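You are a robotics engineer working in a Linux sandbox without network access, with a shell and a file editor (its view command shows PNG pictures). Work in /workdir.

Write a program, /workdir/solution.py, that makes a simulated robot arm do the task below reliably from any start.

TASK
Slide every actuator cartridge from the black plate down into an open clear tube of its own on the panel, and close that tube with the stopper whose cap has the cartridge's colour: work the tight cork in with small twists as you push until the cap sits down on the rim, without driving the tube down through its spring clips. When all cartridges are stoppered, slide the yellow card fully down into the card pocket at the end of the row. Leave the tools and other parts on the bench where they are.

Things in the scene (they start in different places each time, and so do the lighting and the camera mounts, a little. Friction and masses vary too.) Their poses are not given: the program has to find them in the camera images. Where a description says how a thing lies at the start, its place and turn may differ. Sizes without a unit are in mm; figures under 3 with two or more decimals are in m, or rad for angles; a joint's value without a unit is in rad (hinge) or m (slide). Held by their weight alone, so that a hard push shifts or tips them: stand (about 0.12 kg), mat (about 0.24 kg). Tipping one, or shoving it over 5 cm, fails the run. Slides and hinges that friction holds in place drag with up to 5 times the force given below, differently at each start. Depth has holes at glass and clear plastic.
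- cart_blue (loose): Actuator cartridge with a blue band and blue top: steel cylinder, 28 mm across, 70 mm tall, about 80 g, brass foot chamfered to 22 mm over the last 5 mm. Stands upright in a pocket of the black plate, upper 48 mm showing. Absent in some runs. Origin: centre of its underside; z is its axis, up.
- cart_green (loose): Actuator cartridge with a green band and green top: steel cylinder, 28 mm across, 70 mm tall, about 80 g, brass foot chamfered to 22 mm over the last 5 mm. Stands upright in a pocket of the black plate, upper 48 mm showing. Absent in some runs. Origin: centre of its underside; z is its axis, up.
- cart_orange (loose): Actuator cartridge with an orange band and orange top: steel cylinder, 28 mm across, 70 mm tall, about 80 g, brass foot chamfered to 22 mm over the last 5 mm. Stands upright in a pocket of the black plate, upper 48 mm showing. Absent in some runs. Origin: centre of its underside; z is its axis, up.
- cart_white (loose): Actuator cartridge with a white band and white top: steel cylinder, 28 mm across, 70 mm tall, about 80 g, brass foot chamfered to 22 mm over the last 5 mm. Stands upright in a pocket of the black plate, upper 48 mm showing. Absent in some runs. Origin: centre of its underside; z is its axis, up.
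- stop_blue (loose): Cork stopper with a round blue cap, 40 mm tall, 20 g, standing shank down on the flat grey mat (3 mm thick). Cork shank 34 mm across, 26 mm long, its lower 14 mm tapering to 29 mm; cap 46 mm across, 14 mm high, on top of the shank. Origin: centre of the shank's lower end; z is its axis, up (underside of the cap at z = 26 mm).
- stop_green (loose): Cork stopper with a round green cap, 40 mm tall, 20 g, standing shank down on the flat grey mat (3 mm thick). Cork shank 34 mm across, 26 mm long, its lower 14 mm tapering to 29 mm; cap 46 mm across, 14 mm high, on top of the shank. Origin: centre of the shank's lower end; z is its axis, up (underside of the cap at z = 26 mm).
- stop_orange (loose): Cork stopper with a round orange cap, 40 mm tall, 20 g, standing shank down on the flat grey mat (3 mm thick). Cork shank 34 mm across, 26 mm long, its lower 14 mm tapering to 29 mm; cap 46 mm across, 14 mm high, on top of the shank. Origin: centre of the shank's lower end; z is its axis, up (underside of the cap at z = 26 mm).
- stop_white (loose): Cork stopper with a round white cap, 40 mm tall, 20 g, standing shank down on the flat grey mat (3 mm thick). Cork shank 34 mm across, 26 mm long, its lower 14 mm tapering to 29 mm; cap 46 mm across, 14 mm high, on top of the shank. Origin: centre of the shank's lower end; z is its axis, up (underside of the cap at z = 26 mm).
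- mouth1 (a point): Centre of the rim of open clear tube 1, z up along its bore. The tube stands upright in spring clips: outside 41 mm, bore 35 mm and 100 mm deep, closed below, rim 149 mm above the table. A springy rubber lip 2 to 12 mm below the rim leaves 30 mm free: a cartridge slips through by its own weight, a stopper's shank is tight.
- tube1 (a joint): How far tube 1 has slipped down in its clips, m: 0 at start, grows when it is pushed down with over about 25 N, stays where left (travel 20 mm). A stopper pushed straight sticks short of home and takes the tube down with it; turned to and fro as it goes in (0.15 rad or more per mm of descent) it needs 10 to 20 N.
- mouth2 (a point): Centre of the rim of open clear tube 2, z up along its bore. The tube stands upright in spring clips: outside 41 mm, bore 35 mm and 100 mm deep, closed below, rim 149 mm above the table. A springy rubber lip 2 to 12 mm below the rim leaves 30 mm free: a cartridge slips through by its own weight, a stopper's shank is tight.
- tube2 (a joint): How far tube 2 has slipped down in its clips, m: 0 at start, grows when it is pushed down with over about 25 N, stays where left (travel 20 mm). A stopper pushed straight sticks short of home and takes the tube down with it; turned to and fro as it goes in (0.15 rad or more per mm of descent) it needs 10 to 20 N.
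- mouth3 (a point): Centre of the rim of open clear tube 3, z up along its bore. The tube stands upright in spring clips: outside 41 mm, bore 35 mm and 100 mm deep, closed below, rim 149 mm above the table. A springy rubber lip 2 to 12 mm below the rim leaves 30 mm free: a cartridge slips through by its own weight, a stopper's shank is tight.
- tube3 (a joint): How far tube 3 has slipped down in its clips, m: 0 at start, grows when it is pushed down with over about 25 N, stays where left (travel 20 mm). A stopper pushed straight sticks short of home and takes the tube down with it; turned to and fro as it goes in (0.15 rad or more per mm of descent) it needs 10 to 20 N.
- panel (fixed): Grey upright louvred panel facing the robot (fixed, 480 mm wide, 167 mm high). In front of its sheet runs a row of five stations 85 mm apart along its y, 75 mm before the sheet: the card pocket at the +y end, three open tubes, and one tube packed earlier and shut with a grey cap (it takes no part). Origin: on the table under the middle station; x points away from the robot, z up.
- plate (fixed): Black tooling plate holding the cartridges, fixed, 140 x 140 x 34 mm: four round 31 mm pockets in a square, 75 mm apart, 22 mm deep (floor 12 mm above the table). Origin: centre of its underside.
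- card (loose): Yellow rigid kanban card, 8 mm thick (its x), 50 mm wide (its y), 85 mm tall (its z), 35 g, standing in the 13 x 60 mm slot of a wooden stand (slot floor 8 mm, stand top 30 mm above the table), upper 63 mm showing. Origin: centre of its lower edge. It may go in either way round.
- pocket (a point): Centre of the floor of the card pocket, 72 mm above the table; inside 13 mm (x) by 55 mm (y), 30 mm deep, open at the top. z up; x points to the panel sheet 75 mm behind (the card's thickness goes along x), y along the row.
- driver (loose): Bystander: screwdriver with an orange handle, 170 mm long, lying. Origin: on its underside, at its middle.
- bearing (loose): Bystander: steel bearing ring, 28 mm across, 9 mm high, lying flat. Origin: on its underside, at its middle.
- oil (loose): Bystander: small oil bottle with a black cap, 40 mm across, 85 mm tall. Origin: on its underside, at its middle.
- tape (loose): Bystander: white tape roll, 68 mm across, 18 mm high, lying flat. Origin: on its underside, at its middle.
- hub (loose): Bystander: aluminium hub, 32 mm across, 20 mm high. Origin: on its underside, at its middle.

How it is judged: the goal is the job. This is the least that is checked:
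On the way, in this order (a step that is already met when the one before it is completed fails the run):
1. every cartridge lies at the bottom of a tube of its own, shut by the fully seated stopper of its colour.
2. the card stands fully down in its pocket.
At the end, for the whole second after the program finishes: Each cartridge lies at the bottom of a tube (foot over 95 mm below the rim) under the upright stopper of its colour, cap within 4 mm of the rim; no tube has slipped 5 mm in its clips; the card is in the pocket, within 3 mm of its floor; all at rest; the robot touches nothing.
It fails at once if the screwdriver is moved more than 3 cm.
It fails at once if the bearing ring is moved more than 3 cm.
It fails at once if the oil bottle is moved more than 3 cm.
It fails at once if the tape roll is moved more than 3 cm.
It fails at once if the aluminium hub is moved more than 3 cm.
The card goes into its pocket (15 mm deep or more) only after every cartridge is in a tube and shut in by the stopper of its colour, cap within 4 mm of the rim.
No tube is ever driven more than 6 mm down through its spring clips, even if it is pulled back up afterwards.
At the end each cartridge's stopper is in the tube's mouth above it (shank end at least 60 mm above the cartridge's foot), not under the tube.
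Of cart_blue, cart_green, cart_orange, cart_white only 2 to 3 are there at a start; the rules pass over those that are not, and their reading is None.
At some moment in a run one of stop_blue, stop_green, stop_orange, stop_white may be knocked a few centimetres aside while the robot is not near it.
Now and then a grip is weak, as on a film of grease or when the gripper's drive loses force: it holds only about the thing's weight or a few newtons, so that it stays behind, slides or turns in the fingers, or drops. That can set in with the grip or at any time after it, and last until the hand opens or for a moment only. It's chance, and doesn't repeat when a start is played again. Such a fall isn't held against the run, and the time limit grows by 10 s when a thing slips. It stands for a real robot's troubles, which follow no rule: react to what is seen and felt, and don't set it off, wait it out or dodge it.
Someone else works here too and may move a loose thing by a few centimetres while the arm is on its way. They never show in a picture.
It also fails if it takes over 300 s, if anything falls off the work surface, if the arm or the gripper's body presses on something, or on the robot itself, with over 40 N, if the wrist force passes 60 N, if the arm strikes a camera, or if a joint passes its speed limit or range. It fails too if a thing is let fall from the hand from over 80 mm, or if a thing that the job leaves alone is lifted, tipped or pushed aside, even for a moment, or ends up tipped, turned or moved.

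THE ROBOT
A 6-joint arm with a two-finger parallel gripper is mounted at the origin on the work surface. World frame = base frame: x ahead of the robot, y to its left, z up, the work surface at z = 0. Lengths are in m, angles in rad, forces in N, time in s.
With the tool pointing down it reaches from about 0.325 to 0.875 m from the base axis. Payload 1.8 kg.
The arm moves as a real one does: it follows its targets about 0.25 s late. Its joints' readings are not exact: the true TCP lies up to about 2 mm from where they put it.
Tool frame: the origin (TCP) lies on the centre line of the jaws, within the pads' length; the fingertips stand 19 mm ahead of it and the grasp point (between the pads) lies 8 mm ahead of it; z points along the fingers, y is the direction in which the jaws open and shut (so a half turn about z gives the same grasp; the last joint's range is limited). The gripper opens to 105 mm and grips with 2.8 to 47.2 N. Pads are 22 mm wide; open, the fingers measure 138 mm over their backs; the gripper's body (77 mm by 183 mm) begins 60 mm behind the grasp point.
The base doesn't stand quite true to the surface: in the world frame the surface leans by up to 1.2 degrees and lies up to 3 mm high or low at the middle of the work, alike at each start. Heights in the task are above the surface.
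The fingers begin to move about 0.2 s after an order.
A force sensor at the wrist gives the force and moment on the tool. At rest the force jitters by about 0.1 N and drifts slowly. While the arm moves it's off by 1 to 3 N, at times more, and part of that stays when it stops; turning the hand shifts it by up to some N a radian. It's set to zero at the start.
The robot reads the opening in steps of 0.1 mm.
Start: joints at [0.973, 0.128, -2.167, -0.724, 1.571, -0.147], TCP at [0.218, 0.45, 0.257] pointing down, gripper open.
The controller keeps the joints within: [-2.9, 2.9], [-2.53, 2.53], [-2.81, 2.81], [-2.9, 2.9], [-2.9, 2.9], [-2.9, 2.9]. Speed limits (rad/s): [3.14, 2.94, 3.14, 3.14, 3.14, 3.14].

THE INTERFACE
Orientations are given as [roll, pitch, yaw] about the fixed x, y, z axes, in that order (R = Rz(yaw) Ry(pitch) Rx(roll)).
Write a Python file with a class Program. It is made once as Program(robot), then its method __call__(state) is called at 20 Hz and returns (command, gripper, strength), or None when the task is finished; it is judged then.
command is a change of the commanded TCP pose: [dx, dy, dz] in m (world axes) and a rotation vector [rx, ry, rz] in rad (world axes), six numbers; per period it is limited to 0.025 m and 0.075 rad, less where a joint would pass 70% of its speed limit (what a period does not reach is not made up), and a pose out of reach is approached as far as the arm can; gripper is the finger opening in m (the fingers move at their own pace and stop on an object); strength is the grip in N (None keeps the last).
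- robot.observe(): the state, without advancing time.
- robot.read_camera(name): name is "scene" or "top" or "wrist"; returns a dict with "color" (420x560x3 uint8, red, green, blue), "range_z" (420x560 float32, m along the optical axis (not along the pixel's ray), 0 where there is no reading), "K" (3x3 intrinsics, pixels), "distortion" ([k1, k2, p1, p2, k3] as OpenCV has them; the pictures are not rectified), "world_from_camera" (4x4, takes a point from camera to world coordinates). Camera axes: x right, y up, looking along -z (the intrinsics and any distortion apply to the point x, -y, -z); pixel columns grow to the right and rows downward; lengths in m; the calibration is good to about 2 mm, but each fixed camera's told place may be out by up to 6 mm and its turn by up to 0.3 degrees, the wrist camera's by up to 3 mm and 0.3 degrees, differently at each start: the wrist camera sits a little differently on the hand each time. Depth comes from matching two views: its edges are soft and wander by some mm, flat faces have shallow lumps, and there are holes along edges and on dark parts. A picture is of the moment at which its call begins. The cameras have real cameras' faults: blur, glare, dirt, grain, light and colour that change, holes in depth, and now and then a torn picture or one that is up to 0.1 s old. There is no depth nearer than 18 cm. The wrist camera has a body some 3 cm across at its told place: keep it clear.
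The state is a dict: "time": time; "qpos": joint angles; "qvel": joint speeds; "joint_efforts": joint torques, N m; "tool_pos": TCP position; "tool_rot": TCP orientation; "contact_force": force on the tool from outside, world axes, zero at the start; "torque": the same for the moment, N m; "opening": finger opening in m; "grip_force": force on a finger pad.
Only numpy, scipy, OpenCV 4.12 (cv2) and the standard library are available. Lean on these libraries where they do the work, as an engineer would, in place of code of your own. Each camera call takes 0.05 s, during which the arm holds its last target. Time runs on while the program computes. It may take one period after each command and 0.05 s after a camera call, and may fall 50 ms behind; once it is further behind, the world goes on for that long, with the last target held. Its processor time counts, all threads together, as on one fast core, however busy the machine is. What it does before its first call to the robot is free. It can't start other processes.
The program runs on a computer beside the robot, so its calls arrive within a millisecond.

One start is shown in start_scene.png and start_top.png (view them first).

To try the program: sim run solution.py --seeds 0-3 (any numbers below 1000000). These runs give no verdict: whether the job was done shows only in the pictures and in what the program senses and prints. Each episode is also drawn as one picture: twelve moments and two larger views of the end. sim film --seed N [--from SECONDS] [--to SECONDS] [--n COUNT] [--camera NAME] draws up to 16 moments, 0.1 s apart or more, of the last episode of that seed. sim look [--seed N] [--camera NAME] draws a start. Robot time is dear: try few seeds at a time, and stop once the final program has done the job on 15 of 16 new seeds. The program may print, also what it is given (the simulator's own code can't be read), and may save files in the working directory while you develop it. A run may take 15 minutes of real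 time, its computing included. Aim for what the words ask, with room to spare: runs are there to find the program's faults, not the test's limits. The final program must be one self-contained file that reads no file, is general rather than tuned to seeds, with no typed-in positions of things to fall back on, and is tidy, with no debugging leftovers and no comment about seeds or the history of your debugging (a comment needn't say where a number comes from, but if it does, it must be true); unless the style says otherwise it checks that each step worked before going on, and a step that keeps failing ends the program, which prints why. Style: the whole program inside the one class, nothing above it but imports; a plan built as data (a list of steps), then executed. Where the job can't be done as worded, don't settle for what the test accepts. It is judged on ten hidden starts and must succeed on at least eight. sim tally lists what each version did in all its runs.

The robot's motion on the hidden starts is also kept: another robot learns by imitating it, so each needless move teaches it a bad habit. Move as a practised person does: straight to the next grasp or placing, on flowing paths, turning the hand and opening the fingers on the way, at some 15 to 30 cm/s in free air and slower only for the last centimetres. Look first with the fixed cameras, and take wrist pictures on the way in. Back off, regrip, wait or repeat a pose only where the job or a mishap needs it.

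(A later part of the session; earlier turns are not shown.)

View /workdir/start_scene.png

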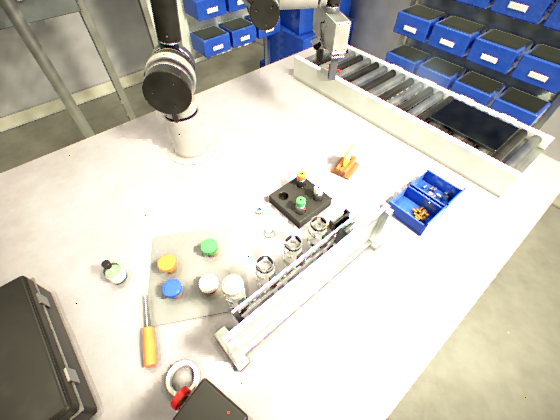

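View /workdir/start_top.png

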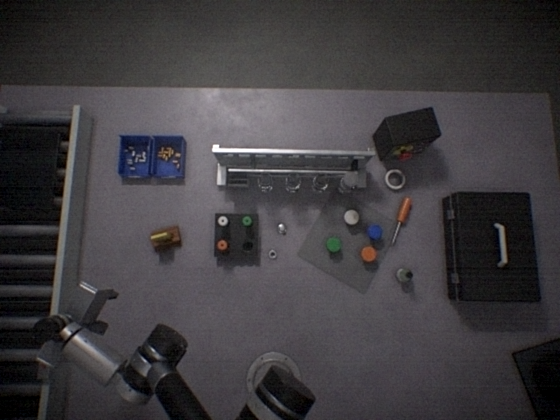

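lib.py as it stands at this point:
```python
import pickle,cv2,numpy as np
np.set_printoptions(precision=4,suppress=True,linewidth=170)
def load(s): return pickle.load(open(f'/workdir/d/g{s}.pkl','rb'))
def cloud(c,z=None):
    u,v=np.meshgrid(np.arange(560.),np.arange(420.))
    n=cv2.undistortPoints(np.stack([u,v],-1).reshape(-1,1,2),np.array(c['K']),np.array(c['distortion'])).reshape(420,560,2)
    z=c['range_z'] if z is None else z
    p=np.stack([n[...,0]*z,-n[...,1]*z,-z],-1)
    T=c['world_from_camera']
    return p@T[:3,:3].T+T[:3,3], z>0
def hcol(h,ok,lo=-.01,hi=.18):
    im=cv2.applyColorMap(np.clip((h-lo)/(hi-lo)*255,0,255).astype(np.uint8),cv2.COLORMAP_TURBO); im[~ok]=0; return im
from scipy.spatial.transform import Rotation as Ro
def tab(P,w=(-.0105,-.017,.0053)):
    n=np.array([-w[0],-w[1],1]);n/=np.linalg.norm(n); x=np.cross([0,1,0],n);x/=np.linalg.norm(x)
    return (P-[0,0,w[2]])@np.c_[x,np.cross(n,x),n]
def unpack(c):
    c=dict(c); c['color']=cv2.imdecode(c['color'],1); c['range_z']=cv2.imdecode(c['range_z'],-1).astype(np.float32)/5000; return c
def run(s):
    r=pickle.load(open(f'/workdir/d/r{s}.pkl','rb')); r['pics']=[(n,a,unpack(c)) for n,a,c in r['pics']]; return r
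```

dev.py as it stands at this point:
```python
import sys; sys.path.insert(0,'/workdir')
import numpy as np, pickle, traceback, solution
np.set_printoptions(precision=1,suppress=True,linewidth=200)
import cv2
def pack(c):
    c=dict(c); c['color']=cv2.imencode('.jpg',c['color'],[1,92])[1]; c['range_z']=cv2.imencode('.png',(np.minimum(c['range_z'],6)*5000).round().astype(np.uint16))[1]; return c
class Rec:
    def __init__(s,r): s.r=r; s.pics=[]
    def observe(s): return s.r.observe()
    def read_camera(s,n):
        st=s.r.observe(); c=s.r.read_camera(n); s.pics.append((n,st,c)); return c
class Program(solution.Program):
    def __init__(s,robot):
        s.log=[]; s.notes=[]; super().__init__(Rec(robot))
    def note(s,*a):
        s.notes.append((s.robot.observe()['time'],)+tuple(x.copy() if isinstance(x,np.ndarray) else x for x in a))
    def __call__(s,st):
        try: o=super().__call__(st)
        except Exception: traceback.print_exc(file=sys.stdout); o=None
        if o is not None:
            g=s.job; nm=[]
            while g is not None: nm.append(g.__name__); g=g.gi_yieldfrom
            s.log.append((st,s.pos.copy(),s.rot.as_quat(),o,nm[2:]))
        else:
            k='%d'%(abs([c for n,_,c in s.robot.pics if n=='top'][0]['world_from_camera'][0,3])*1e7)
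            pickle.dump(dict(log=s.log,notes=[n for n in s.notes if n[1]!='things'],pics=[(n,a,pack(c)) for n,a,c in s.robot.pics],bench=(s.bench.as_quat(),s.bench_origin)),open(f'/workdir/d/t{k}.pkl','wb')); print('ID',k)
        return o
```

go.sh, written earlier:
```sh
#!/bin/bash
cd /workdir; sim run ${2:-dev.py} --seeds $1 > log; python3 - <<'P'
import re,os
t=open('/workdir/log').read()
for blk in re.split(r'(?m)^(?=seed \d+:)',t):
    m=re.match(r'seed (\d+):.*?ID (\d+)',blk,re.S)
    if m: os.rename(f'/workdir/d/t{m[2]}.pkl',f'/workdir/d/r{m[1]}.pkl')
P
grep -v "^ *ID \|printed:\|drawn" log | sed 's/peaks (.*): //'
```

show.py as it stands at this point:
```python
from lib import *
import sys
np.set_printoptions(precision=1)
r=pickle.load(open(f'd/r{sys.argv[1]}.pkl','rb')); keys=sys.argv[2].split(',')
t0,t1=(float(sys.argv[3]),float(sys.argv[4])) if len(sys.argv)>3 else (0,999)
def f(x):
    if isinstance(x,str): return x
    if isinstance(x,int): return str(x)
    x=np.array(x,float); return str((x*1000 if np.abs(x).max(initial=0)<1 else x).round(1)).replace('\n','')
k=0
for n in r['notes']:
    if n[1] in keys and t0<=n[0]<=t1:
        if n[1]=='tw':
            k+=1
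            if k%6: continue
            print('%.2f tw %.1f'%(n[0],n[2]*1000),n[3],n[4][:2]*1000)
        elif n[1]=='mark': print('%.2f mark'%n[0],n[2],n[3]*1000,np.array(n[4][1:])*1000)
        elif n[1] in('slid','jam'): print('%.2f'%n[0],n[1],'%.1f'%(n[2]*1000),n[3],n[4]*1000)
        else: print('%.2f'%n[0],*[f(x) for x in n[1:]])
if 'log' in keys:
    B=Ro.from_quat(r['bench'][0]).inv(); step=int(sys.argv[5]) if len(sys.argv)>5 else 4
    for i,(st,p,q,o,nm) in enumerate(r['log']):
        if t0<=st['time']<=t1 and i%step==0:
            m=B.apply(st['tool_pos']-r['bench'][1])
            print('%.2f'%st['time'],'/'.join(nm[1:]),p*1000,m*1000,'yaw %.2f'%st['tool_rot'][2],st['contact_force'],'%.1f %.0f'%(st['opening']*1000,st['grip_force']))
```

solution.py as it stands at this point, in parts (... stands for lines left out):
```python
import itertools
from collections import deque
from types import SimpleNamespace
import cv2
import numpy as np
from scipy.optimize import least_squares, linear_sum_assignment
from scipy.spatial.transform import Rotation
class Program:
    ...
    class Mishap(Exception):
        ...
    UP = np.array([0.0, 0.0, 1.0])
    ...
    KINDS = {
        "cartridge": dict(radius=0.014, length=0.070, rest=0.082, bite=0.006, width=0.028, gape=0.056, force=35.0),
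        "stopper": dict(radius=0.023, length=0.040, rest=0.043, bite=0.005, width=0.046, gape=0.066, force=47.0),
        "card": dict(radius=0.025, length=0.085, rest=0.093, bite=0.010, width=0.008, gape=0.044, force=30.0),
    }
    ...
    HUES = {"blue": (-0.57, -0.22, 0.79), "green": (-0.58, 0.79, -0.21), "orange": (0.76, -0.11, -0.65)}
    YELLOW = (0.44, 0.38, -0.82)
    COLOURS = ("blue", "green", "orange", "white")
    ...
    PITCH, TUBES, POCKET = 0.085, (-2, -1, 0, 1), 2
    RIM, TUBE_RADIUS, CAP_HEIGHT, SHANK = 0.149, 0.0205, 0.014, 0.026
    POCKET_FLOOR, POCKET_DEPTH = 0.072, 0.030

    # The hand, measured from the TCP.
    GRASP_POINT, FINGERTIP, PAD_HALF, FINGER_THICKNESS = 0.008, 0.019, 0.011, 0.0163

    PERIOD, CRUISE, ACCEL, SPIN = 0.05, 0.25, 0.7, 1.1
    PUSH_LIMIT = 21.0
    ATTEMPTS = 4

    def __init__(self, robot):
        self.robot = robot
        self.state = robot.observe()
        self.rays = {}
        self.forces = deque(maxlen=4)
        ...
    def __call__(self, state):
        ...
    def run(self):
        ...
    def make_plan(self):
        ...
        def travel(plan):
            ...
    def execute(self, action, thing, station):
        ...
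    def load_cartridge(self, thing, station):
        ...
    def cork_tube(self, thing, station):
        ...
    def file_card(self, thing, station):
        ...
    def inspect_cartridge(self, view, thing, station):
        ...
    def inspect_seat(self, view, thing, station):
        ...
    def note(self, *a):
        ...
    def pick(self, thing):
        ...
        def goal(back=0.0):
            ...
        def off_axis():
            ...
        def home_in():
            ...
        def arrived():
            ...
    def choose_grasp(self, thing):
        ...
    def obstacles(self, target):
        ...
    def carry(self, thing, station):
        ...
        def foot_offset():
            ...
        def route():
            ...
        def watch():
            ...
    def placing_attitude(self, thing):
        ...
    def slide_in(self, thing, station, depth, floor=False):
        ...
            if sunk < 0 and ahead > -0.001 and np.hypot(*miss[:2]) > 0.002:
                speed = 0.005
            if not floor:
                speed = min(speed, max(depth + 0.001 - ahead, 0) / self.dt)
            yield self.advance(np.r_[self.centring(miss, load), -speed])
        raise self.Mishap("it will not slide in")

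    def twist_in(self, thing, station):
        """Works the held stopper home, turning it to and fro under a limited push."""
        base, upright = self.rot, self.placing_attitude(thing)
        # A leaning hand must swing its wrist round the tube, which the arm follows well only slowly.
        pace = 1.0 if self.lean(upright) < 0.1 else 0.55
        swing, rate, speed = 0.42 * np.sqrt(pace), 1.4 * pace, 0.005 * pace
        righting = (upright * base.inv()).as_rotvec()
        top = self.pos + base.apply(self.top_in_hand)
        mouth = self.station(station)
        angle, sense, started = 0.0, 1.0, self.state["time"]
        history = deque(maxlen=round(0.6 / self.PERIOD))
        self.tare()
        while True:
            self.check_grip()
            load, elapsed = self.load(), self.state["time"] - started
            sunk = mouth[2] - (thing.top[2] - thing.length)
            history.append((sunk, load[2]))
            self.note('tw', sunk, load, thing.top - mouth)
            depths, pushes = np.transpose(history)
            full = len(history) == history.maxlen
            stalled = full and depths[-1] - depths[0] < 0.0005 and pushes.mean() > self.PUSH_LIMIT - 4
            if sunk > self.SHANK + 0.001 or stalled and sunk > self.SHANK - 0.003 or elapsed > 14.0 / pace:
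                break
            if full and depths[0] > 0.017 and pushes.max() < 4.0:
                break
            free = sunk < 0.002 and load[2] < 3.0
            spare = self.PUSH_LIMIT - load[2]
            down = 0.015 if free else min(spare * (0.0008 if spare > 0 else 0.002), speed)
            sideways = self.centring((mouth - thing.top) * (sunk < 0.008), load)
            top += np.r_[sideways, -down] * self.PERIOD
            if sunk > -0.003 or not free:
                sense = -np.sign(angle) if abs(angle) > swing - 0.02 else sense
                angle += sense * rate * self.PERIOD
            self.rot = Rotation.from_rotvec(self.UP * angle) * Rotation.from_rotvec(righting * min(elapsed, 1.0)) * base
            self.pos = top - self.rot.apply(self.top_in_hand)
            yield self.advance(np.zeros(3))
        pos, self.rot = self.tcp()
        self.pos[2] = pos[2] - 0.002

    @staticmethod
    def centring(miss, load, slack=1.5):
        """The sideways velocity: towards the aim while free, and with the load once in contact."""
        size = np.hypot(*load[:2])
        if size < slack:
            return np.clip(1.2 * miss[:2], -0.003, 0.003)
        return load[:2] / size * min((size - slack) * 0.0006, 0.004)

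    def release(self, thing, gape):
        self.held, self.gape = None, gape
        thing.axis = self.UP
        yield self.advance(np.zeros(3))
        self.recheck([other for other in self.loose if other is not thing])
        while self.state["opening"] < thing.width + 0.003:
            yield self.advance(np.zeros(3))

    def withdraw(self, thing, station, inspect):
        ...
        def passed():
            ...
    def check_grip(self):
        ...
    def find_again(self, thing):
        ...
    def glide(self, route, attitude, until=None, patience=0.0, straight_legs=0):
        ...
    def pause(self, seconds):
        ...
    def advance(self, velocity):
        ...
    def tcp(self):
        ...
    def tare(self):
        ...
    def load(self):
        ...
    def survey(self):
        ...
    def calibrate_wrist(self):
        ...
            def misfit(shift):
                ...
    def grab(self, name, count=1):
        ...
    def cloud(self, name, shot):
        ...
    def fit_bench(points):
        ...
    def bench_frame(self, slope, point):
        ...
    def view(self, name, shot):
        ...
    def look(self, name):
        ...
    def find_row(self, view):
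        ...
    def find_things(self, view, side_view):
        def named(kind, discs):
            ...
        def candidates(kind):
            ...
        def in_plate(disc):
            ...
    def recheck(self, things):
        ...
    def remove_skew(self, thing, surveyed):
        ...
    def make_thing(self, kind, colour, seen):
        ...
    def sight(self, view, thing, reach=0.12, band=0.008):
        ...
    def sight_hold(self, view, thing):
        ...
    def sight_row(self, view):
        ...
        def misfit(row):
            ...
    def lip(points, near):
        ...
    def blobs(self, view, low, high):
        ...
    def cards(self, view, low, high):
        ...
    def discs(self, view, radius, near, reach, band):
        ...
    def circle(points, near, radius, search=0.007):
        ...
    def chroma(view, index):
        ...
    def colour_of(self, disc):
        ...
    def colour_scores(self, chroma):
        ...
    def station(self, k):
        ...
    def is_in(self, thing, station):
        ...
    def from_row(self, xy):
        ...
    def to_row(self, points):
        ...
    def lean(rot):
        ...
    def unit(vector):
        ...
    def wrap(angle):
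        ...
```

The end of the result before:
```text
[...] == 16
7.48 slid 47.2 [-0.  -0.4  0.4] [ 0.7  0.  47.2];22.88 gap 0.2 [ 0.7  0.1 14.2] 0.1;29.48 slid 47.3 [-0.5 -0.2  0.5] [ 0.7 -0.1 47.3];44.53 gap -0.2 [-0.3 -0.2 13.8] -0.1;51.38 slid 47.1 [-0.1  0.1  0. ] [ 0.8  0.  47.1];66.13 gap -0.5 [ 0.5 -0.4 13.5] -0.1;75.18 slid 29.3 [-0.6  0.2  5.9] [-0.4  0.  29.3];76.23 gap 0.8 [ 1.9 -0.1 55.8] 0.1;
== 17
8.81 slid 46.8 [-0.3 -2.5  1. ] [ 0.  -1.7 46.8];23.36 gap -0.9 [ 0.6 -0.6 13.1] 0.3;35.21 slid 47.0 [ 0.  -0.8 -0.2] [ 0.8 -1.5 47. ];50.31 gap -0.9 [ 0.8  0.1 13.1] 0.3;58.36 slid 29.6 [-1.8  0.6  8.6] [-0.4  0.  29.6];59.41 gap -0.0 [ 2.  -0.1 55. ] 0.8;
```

```bash
cd /workdir; sed -i 's/if k%6: continue/if k%int(os.environ.get("N",6)): continue/; s/^import sys/import sys,os/' show.py; N=3 python3 show.py 11 tw,held 12 28; N=3 python3 show.py 12 tw,held 17 27.5;  python3 show.py 15 log 75.5 79 3; python3 show.py 17 log 25 28 3
```

```text
13.02 tw -12.1 [-0.2 -0.3  0.4] [-1.3 -1. ]
13.17 tw -8.1 [-0.2 -0.   0.5] [1.5 0. ]
13.32 tw -6.0 [-0.3 -0.2  0. ] [3.1 0.3]
13.47 tw -2.6 [-0.4  0.2  0. ] [2.  0.5]
13.62 tw 0.8 [-0.6 -0.  -0.3] [0.8 0.6]
13.77 tw 3.2 [-0.8  0.2  0.7] [0.3 0.6]
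13.92 tw 5.3 [-0.4 -0.3  0.6] [0.  0.7]
14.07 tw 6.6 [-1.6 -0.6  1.7] [-0.1  0.7]
14.22 tw 7.5 [-1.5 -1.2  0.8] [-0.2  0.7]
14.37 tw 8.2 [-1.7 -1.4  0.4] [-0.2  0.8]
14.52 tw 8.8 [-1.6 -0.8  2.5] [-0.1  0.9]
14.67 tw 9.2 [-3.5 -0.8  5.5] [0.1 0.8]
14.82 tw 10.0 [-2.6 -0.4  4.7] [-0.   0.8]
14.97 tw 10.6 [-2.1 -1.5  5.6] [-0.   0.7]
15.12 tw 11.1 [-3.4 -2.4  7.2] [0.  0.6]
15.27 tw 11.2 [-5.9 -2.5 10.2] [0.2 0.6]
15.42 tw 11.9 [-4.6 -2.2  8.2] [0.1 0.7]
15.57 tw 12.5 [-3.2 -1.2  8.4] [-0.   0.8]
15.72 tw 13.0 [-3.1 -1.2 10.2] [-0.1  0.9]
15.87 tw 13.2 [-4.5 -1.6 13.1] [0.1 0.8]
16.02 tw 13.8 [-2.6 -1.7 12.4] [-0.   0.7]
16.17 tw 14.5 [-2.9 -2.1 11.8] [-0.1  0.7]
16.32 tw 15.1 [-1.6 -0.3 11.6] [-0.2  0.7]
16.47 tw 15.3 [-5.4 -0.9 15.8] [0.1 0.7]
16.62 tw 15.9 [-2.3  0.2 13.1] [-0.   0.7]
16.77 tw 16.8 [-3.1 -1.1 14.2] [-0.2  0.8]
16.92 tw 17.0 [-2.3 -1.6 14.6] [-0.   0.7]
17.07 tw 17.1 [-5.3 -2.5 19.2] [0.2 0.7]
17.22 tw 17.3 [-6.2 -2.7 21.4] [0.2 0.6]
17.37 tw 17.4 [-6.  -2.2 21.4] [0.1 0.6]
17.52 tw 17.5 [-3.6 -3.3 21.2] [-0.1  0.5]
17.67 tw 17.5 [-3.7 -4.1 21.9] [-0.2  0.5]
17.82 tw 17.6 [ 0.1  1.3 22.8] [-0.2  0.8]
17.97 tw 18.4 [ 2.5 -1.5  3. ] [-0.8  0.8]
18.12 tw 19.1 [5.3 1.5 1.4] [-1.6  1. ]
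18.27 tw 19.0 [5.8 2.  1.5] [-1.5  1. ]
18.42 tw 19.1 [ 5.8 -2.1 -2. ] [-1.6  0.9]
23.57 held [-0.6  0.   4.9] [-0.6  0.6  4.9] [ 3.1  0.  -0.1]
23.57 tw 20.2 [-0.3  0.2 -0.1] [-0.8  1.3]
23.72 tw 20.2 [-0.3  0.8 -0.3] [-0.8  1.3]
23.87 tw 20.4 [-1.8  2.7  1.7] [-0.5  1.3]
24.02 tw 20.6 [-0.9  1.2  3.7] [-0.2  1.1]
24.17 tw 20.8 [-4.7  1.7  7.5] [-0.   1.1]
24.32 tw 21.5 [-4.1  2.9  6. ] [-0.1  1.3]
24.47 tw 22.5 [-2.1  5.1  5.3] [-0.3  1.5]
24.62 tw 23.3 [-2.3  3.1  5. ] [-0.5  1.6]
24.77 tw 23.6 [-3.3  1.4  7.5] [-0.2  1.5]
24.92 tw 24.3 [0.9 0.7 2.9] [-0.4  1.4]
25.07 tw 25.0 [-1.4  0.8  4.5] [-0.4  1.3]
25.22 tw 25.8 [1.3 2.  4.3] [-0.5  1.3]
25.37 tw 26.0 [-3.8  4.   9.4] [-0.1  1.3]
25.52 tw 26.4 [-3.1  2.2 11.1] [0.1 1.4]
25.67 tw 26.4 [-6.9  1.1 14.7] [0.5 1.4]
25.82 tw 26.6 [-6.9  4.1 18.2] [0.7 1.6]
25.97 tw 26.6 [-9.6  3.5 21.9] [0.8 1.6]
26.12 tw 26.7 [-9.6  1.4 23. ] [0.6 1.3]
17.12 tw 12.7 [-3.4 -5.8 10.3] [ 0.4 -0.2]
17.27 tw 13.3 [-1.7 -3.8  9.4] [ 0.3 -0.4]
17.42 tw 13.9 [-2.  -2.7 10.1] [ 0.3 -0.4]
17.57 tw 14.1 [-3.4 -1.9 13.5] [ 0.4 -0.4]
17.72 tw 14.6 [-2.8 -3.9 13. ] [ 0.5 -0.4]
17.87 tw 15.4 [-3.  -4.1 12.5] [ 0.3 -0.3]
18.02 tw 16.1 [-1.  -4.2 11.9] [ 0.2 -0.3]
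18.17 tw 16.5 [-3.  -2.1 15. ] [ 0.2 -0.6]
18.32 tw 16.9 [-2.3 -1.1 15.2] [ 0.2 -0.9]
18.47 tw 17.2 [-2.5  0.6 16.8] [ 0.4 -0.9]
18.62 tw 17.3 [-5.3 -0.6 19.2] [ 0.6 -0.9]
18.77 tw 17.4 [-4.4 -0.6 20.5] [ 0.7 -0.8]
18.92 tw 17.5 [-4.6  0.3 22.4] [ 0.6 -0.7]
19.07 tw 17.6 [-5.1 -0.8 22.2] [ 0.5 -0.7]
19.22 tw 17.6 [-6.1 -1.6 23.5] [ 0.5 -0.6]
19.37 tw 17.7 [-4.5 -2.5 26.2] [ 0.3 -0.7]
19.52 tw 17.7 [-1.9  1.9 25. ] [ 0.3 -0.9]
19.67 tw 20.5 [10.2 -0.5 -1.9] [-1.9 -0.8]
19.82 tw 20.5 [ 8.  -0.1  0.2] [-1.8 -0.7]
19.97 tw 20.4 [ 5.7 -3.4  1.6] [-1.8 -0.9]
20.12 tw 20.4 [ 4.6 -3.4  3.3] [-1.8 -0.8]
24.82 held [-0.8 -0.   5. ] [-0.8 -0.3  5. ] [ 3.1  0.  -0. ]
24.87 tw 21.1 [ 0.3  1.1 -0.4] [-0.9  0. ]
25.02 tw 21.9 [ 1.4  2.2 -3.3] [-1.   0.1]
25.17 tw 23.2 [ 1.9  3.4 -3.9] [-1.6  0.3]
25.32 tw 23.6 [ 2.   1.7 -2.7] [-1.4  0.3]
75.58 pick/glide [493.7 417.9 120.6] [499.  414.9 178.3] yaw -1.26 [-0.4 -2.6  1. ] 44.0 0
75.73 pick/glide [493.6 418.  107.9] [498.4 416.2 151.2] yaw -1.26 [-1.3 -3.3 -0.8] 44.0 0
75.88 pick/glide [493.6 418.   95.9] [497.1 416.1 126.5] yaw -1.26 [-0.6 -3.6 -0.1] 44.0 0
76.03 pick/glide [493.6 418.   91.6] [496.5 417.1 111.6] yaw -1.26 [-0.7 -2.7  1.2] 44.0 0
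76.18 pick/glide [493.6 418.   91.5] [494.8 417.8  99.1] yaw -1.26 [-0.9 -2.7  0. ] 44.0 0
76.33 pick [493.6 418.   91.5] [494.1 418.2  94. ] yaw -1.25 [-0.1 -2.7  0.2] 44.0 0
76.48 pick [493.6 418.   91.5] [494.2 418.6  93.7] yaw -1.25 [ 0.2 -2.7  0.3] 39.8 0
76.63 pick [493.6 418.   91.5] [494.1 418.6  93.2] yaw -1.25 [-0.1 -2.6  0.2] 14.0 0
76.78 carry/glide [493.6 418.   93.3] [494.1 418.6  93. ] yaw -1.25 [-0.3 -3.1  1.9] 7.8 30
76.93 carry/glide [493.6 418.  108.5] [494.1 418.6  92.9] yaw -1.25 [ 0.2 -2.9  0.5] 8.0 2
77.08 carry/glide [493.6 418.  133.3] [493.3 418.1  93.2] yaw -1.25 [-0.2 -2.8 -1. ] 8.0 1
77.23 carry/glide [493.6 418.  170. ] [491.2 416.5 106.4] yaw -1.25 [ 1.1 -3.1  0.2] 8.0 1
77.38 pause [490.3 415.9 123.1] [490.6 416.  133.4] yaw -1.25 [ 0.2 -2.7  0.1] 0.6 0
77.53 pause [490.3 415.9 123.1] [493.  417.4 158.4] yaw -1.26 [-0.3 -2.9  2.2] 0.5 0
77.68 glide [490.3 415.9 128.3] [493.8 418.1 143.7] yaw -1.26 [-0.9 -2.6 -0.1] 21.1 0
77.83 glide [490.3 415.9 149.3] [490.8 416.1 127.9] yaw -1.25 [-0.3 -2.2 -0.6] 42.2 0
77.98 glide [490.3 415.9 179.3] [490.5 415.9 130.3] yaw -1.25 [ 0.1 -2.6  0.3] 43.9 0
78.13 glide [490.3 415.9 209.3] [487.4 414.  147.7] yaw -1.25 [-0.3 -2.2  0.5] 44.0 0
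78.28 glide [490.3 415.9 236.3] [488.  415.2 177.1] yaw -1.25 [-0.2 -2.5 -0.7] 44.0 0
78.43 glide [490.3 415.9 249.9] [488.5 415.5 206.3] yaw -1.25 [-0.  -2.2  0.6] 44.0 0
78.58 pause [490.3 415.9 249.9] [488.7 415.8 230.8] yaw -1.25 [-0.  -2.9  1.3] 44.0 0
78.73 pause [490.3 415.9 249.9] [489.2 416.  243.6] yaw -1.25 [ 0.2 -3.   0. ] 44.0 0
78.88 pick/glide [490.4 415.9 248.2] [489.6 416.3 247.3] yaw -1.25 [-0.  -2.5  0.1] 44.0 0
25.01 pick/glide [ 515.1 -296.3  152.5] [ 520.  -289.1  208.6] yaw -0.02 [ 2.1 -0.7 -0.2] 56.0 0
25.26 pick/glide [ 515.  -296.6  115.6] [ 516.8 -295.   173.4] yaw -0.02 [ 2.1 -1.5  0.1] 56.0 0
25.41 pick/glide [ 515.  -296.7  102.2] [ 517.1 -297.4  151. ] yaw -0.02 [ 1.2 -0.3  0.9] 56.0 0
25.56 pick/glide [ 515.  -296.7   90.2] [ 515.9 -297.3  124.2] yaw -0.02 [ 1.5 -0.9 -0.1] 56.0 0
25.71 pick/glide [ 515.  -296.7   83.4] [ 516.  -297.6  108.3] yaw -0.02 [ 1.2 -0.6  1.3] 56.0 0
25.86 pick/glide [ 515.  -296.7   84. ] [ 515.7 -297.    94.3] yaw -0.02 [ 0.4 -1.  -0.2] 56.0 0
26.01 pick [ 515.  -296.7   84. ] [ 515.1 -296.3   86.6] yaw -0.02 [ 1.4 -0.5  0. ] 56.0 0
26.16 pick [ 515.  -296.7   84. ] [ 515.5 -296.6   86.2] yaw -0.02 [ 1.5 -0.5  0.3] 56.0 0
26.31 pick [ 515.  -296.7   84. ] [ 515.5 -296.6   85.9] yaw -0.02 [ 1.4 -0.4  0.3] 35.3 0
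26.46 carry/glide [ 515.  -296.7   85.7] [ 515.5 -296.7   85.7] yaw -0.02 [1.2 0.4 3.3] 27.1 35
26.61 carry/glide [ 515.  -296.7  101. ] [ 515.5 -296.7   85.5] yaw -0.02 [ 1.6 -0.5  0.1] 27.8 4
26.76 carry/glide [ 515.  -296.7  125.7] [ 514.5 -295.9   85.8] yaw -0.02 [ 1.2 -0.2 -0.9] 27.8 3
26.91 pause [ 512.6 -294.9   99.9] [ 512.6 -294.9   99.9] yaw -0.02 [ 0.7  0.4 -0.4] 19.7 0
27.06 pause [ 512.6 -294.9   99.9] [ 512.2 -295.1  124.3] yaw -0.02 [ 1.1 -0.9  1.7] 0.8 0
27.21 glide [ 512.6 -294.9  101.7] [ 515.1 -297.2  120. ] yaw -0.02 [ 0.9 -1.2  1.2] 12.2 0
27.36 glide [ 512.6 -294.9  117.4] [ 513.1 -295.3  103. ] yaw -0.02 [ 1.1 -0.5 -0.8] 40.0 0
27.51 glide [ 512.6 -294.9  146.2] [ 512.7 -295.   103.3] yaw -0.02 [ 1.4 -0.1 -0.1] 55.2 0
27.66 glide [ 512.6 -294.9  176.2] [ 510.3 -293.6  118. ] yaw -0.02 [ 2.  -0.3  0.5] 55.9 0
27.81 glide [ 512.6 -294.9  206.2] [ 509.4 -293.6  144.2] yaw -0.02 [ 1.3 -0.6  1. ] 56.0 0
27.96 glide [ 512.6 -294.9  234.1] [ 509.7 -294.6  173.6] yaw -0.02 [ 2.5 -0.9  0.3] 56.0 0
```

```bash
cd /workdir; cat > tw.py <<'E'
from lib import *
import sys
np.set_printoptions(precision=1)
for s in sys.argv[1:]:
    r=pickle.load(open(f'd/r{s}.pkl','rb')); T=np.array([[n[0],n[2]*1000,*n[3],*n[4][:2]*1000] for n in r['notes'] if n[1]=='tw'])
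    if not len(T): continue
    for seg in np.split(T,np.nonzero(np.diff(T[:,0])>1)[0]+1):
        if seg[0,1]>5: print(s,'again',seg[0,1].round(1),seg[-1,1].round(1),seg[:,4].max().round(1)); continue
        pre=seg[(seg[:,1]>12)&(seg[:,1]<16.5)]; c=seg[(seg[:,1]>16)&(seg[:,1]<19)]; e=seg[seg[:,1]>19]
        if not len(c): print(s,'short',seg[-1,1]); continue
        print(s,'T %.1f'%(seg[-1,0]-seg[0,0]),'pre',pre[:,2:5].mean(0),pre[:,5:].mean(0),'catch %.1fs max %.1f'%(len(c)*.05,c[:,4].max()),'end %.1f max %.1f lat %.1f'%(seg[-1,1],e[:,4].max(initial=0),np.hypot(*seg[:,2:4].T).max()))
E
python3 tw.py `seq 10 17`
```

```text
10 T 7.2 pre [-3.1  0.4 11.2] [ 0.7 -0.8] catch 1.5s max 24.1 end 26.7 max 26.0 lat 11.7
10 T 6.9 pre [-3.6  0.9 11. ] [ 0.3 -0.6] catch 1.7s max 26.0 end 27.1 max 15.4 lat 10.0
10 T 6.9 pre [-3.6  0.6 10.7] [ 0.3 -0.5] catch 1.9s max 23.9 end 27.0 max 15.2 lat 13.3
11 T 5.6 pre [-3.3 -1.3 11.9] [-0.   0.7] catch 1.4s max 25.3 end 19.2 max 2.9 lat 8.1
11 again 20.2 26.7 23.0
11 T 6.6 pre [-3.1 -4.  11.3] [0.4 0.7] catch 2.3s max 23.9 end 19.7 max 1.9 lat 12.4
11 again 20.0 26.7 22.8
12 T 6.0 pre [-2.9 -4.5 11.9] [ 0.3 -0.3] catch 1.6s max 26.2 end 20.4 max 7.4 lat 10.5
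12 again 21.0 23.8 0.7
12 again 21.2 26.4 19.7
12 T 7.0 pre [-1.8 -5.5 11.4] [0.8 0.2] catch 1.4s max 25.3 end 26.0 max 25.8 lat 10.6
13 T 7.4 pre [-2.4  2.7 11.1] [ 0.4 -0.3] catch 1.9s max 23.9 end 26.5 max 24.1 lat 11.0
13 T 6.8 pre [-2.   3.2 11.1] [ 0.4 -0.3] catch 1.1s max 23.0 end 26.5 max 24.9 lat 10.1
13 T 7.5 pre [-2.7  3.9 11.3] [ 0.3 -0.2] catch 1.8s max 23.6 end 26.8 max 23.9 lat 11.7
14 T 6.7 pre [-2.4  2.3 11.2] [ 0.8 -0.5] catch 0.9s max 20.0 end 26.5 max 23.7 lat 9.2
14 T 7.4 pre [-3.2  1.5 11.2] [ 0.5 -0.3] catch 1.8s max 23.5 end 26.7 max 26.7 lat 10.1
15 T 8.5 pre [-2.8 -4.  11.5] [-0.1  0.2] catch 1.6s max 23.2 end 26.5 max 26.7 lat 10.5
15 T 6.1 pre [-3.   1.5 11.8] [ 0.4 -0.4] catch 1.8s max 26.2 end 20.8 max 0.6 lat 12.5
15 again 21.1 27.0 9.1
15 T 8.2 pre [-1.9 -4.3 11.8] [-0.5  0.3] catch 1.3s max 21.7 end 26.2 max 22.8 lat 11.8
16 T 7.0 pre [-2.1 -5.2 12.4] [0.6 0.7] catch 1.5s max 22.4 end 26.0 max 25.0 lat 11.1
16 T 7.2 pre [-3.5 -1.8 11.1] [0.5 0.2] catch 1.7s max 23.4 end 26.4 max 25.5 lat 11.1
16 T 7.0 pre [-2.6 -5.5 11.3] [0.5 0.7] catch 1.5s max 23.3 end 26.6 max 24.6 lat 8.6
17 T 6.7 pre [-2.5  3.  11.6] [ 0.5 -0.2] catch 1.2s max 23.2 end 26.3 max 25.0 lat 8.7
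17 T 7.1 pre [-3.   2.5 11.6] [ 0.7 -0.1] catch 1.6s max 23.9 end 26.6 max 25.8 lat 10.0
```

```bash
cd /workdir; python3 - <<'E'
exec(open('ed.py').read())
between("    def twist_in(","    def release(",'''    def twist_in(self, thing, station):
        """Works the held stopper home, turning it to and fro under a limited push."""
        base, upright = self.rot, self.placing_attitude(thing)
        # A leaning hand must swing its wrist round the tube, which the arm follows well only slowly.
        pace = 1.0 if self.lean(upright) < 0.1 else 0.55
        swing, rate, speed = 0.42 * np.sqrt(pace), 1.4 * pace, 0.005 * pace
        righting = (upright * base.inv()).as_rotvec()
        top, mouth = self.pos + base.apply(self.top_in_hand), self.station(station)
        outward = self.unit(mouth * [1, 1, 0])
        angle, sense, push, started = 0.0, 1.0, 0.0, self.state["time"]
        history = deque(maxlen=round(0.5 / self.PERIOD))
        self.tare()
        while self.state["time"] < started + 14.0 / pace:
            self.check_grip()
            load, sunk = self.load(), mouth[2] - thing.top[2] + thing.length
            self.note('tw', sunk, load, thing.top - mouth)
            history.append((sunk, load[2], self.state["grip_force"]))
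            depths, pushes, grips = np.transpose(history)
            nearly_home = sunk > self.SHANK - 0.0025
            if len(history) == history.maxlen:
                seated = nearly_home and depths[-1] - depths[0] < 0.0005 and pushes.mean() > self.SEAT_PUSH - 3
                too_weak = grips.max() < 10.0 and sunk > 0.005
                if seated or too_weak or sunk > self.SHANK + 0.002:
                    break
            free = sunk < 0.002 and load[2] < 3.0
            spare = (self.SEAT_PUSH if nearly_home and depths[-1] - depths[0] > 0.0005 else self.PUSH_LIMIT) - load[2]
            down = 0.015 if free else min(spare * (0.0008 if spare > 0 else 0.002), speed)
            top += np.r_[self.centring((mouth - thing.top) * (sunk < 0.008), load), -down] * self.PERIOD
            if sunk > -0.003 or not free:
                sense = -np.sign(angle) if abs(angle) > swing - 0.02 else sense
                angle += sense * rate * self.PERIOD
            righted = Rotation.from_rotvec(righting * min(self.state["time"] - started, 1.0)) * base
            self.rot = Rotation.from_rotvec(self.UP * angle) * righted
            # The arm bends outwards as it pushes down; aim inwards by as much.
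            push += 0.3 * (max(load[2], 0) - push)
            self.pos = top - self.rot.apply(self.top_in_hand) - outward * push * self.BEND
            yield self.advance(np.zeros(3))
        pos, self.rot = self.tcp()
        self.pos[2] = pos[2] - 0.002

    def centring(self, miss, load):
        """The sideways velocity: towards the aim while free, and with the load once in contact."""
        size = np.hypot(*load[:2])
        if size < self.SLACK:
            return np.clip(1.2 * miss[:2], -0.003, 0.003)
        return load[:2] / size * min((size - self.SLACK) * self.GIVE, 0.006)

''')
rep("    PUSH_LIMIT = 21.0\n","    PUSH_LIMIT, SEAT_PUSH = 21.0, 17.0\n    BEND, SLACK, GIVE = 0.00012, 1.0, 0.0008\n")
save()
E
cat > t3.py <<'E'
import sys; sys.path.insert(0,'/workdir')
import dev, numpy as np
class Program(dev.Program):
    def make_plan(s):
        free=[k for k in s.TUBES if k not in s.corked]
        return [(s.test,t,k) for t,k in zip(s.stoppers.values(),free)]
    def test(s,t,k):
        s.BEND,s.SLACK,s.GIVE=[(0,.7,.0012),(.00012,1,.0008),(.00028,1,.0008)][len(s.corked)-1]
        if not s.row_marks:
            g=s.station(0)+[-.05,0,.11]; R=s.choose_grasp(t); s.gape=.066
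            yield from s.glide(lambda:[(g,.25,.0),(g,.2,0)],lambda:R,patience=.5); s.sight_row(s.look('wrist')); s.skew+=1e-9
        yield from s.cork_tube(t,k)
E
./go.sh 12-14 t3.py; python3 tw.py 12 13 14; for s in 12 13 14; do python3 show.py $s gap; done
```

```text
seed 12: ran (46.33 s, 0.23 s of it while the program computed)
  {'wrist_N': 23.35, 'joint_speed': 0.45}; upsets: ['stop_green knocked at 16.7 s']
    Done.
seed 13: ran (46.83 s, 0.23 s of it while the program computed)
  {'wrist_N': 24.08, 'joint_speed': 0.48}
    Done.
seed 14: ran (49.75 s, 0.2 s of it while the program computed)
  {'wrist_N': 22.95, 'joint_speed': 0.46}
    Done.
3 run
12 T 6.4 pre [-1.6 -0.3 12.4] [ 0.6 -0.8] catch 1.0s max 23.4 end 25.7 max 21.8 lat 13.7
12 T 6.6 pre [-1.2 -1.6 12. ] [ 0.3 -0.6] catch 1.1s max 25.1 end 25.8 max 19.0 lat 10.4
12 T 6.4 pre [ 0.2 -1.2 11.5] [-0.6 -0.6] catch 1.2s max 21.9 end 26.2 max 18.8 lat 11.0
13 T 6.7 pre [-0.9  0.7 12.9] [ 0.2 -0.4] catch 1.1s max 24.7 end 25.9 max 21.0 lat 14.0
13 T 6.4 pre [-1.   1.7 12.4] [-0.2 -0.3] catch 1.1s max 22.7 end 26.1 max 21.3 lat 11.3
13 T 6.4 pre [ 0.7  1.5 12.8] [-0.6 -0.1] catch 1.0s max 22.1 end 25.9 max 22.5 lat 11.5
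14 T 6.0 pre [-1.3  0.6 13.7] [ 0.2 -0.9] catch 0.8s max 25.1 end 25.3 max 20.7 lat 12.4
14 T 6.4 pre [-1.7 -0.1 11.9] [-0.4 -0.7] catch 1.2s max 23.4 end 25.7 max 22.4 lat 9.5
14 T 6.4 pre [ 0.2 -0.6 12.2] [-0.6 -0.5] catch 1.1s max 22.7 end 25.9 max 20.0 lat 10.9
17.43 gap 0.2 [ 0.5 -1.2 14.2] 0.3
31.18 gap 0.1 [ 0.2 -0.1 14.1] 0.5
44.52 gap 0.1 [-0.4 -0.3 14.1] 0.0
17.18 gap 0.3 [-0.5  0.2 14.3] -0.7
30.88 gap -0.1 [ 0.2  0.1 13.9] -0.8
45.02 gap -0.1 [ 0.3 -0.6 13.9] -0.6
17.91 gap 0.4 [-0.1 -0.3 14.4] -0.2
33.81 gap 0.2 [ 0.4 -0.4 14.2] -0.4
47.96 gap 0.2 [-0.2 -0.  14.2] -0.1
```

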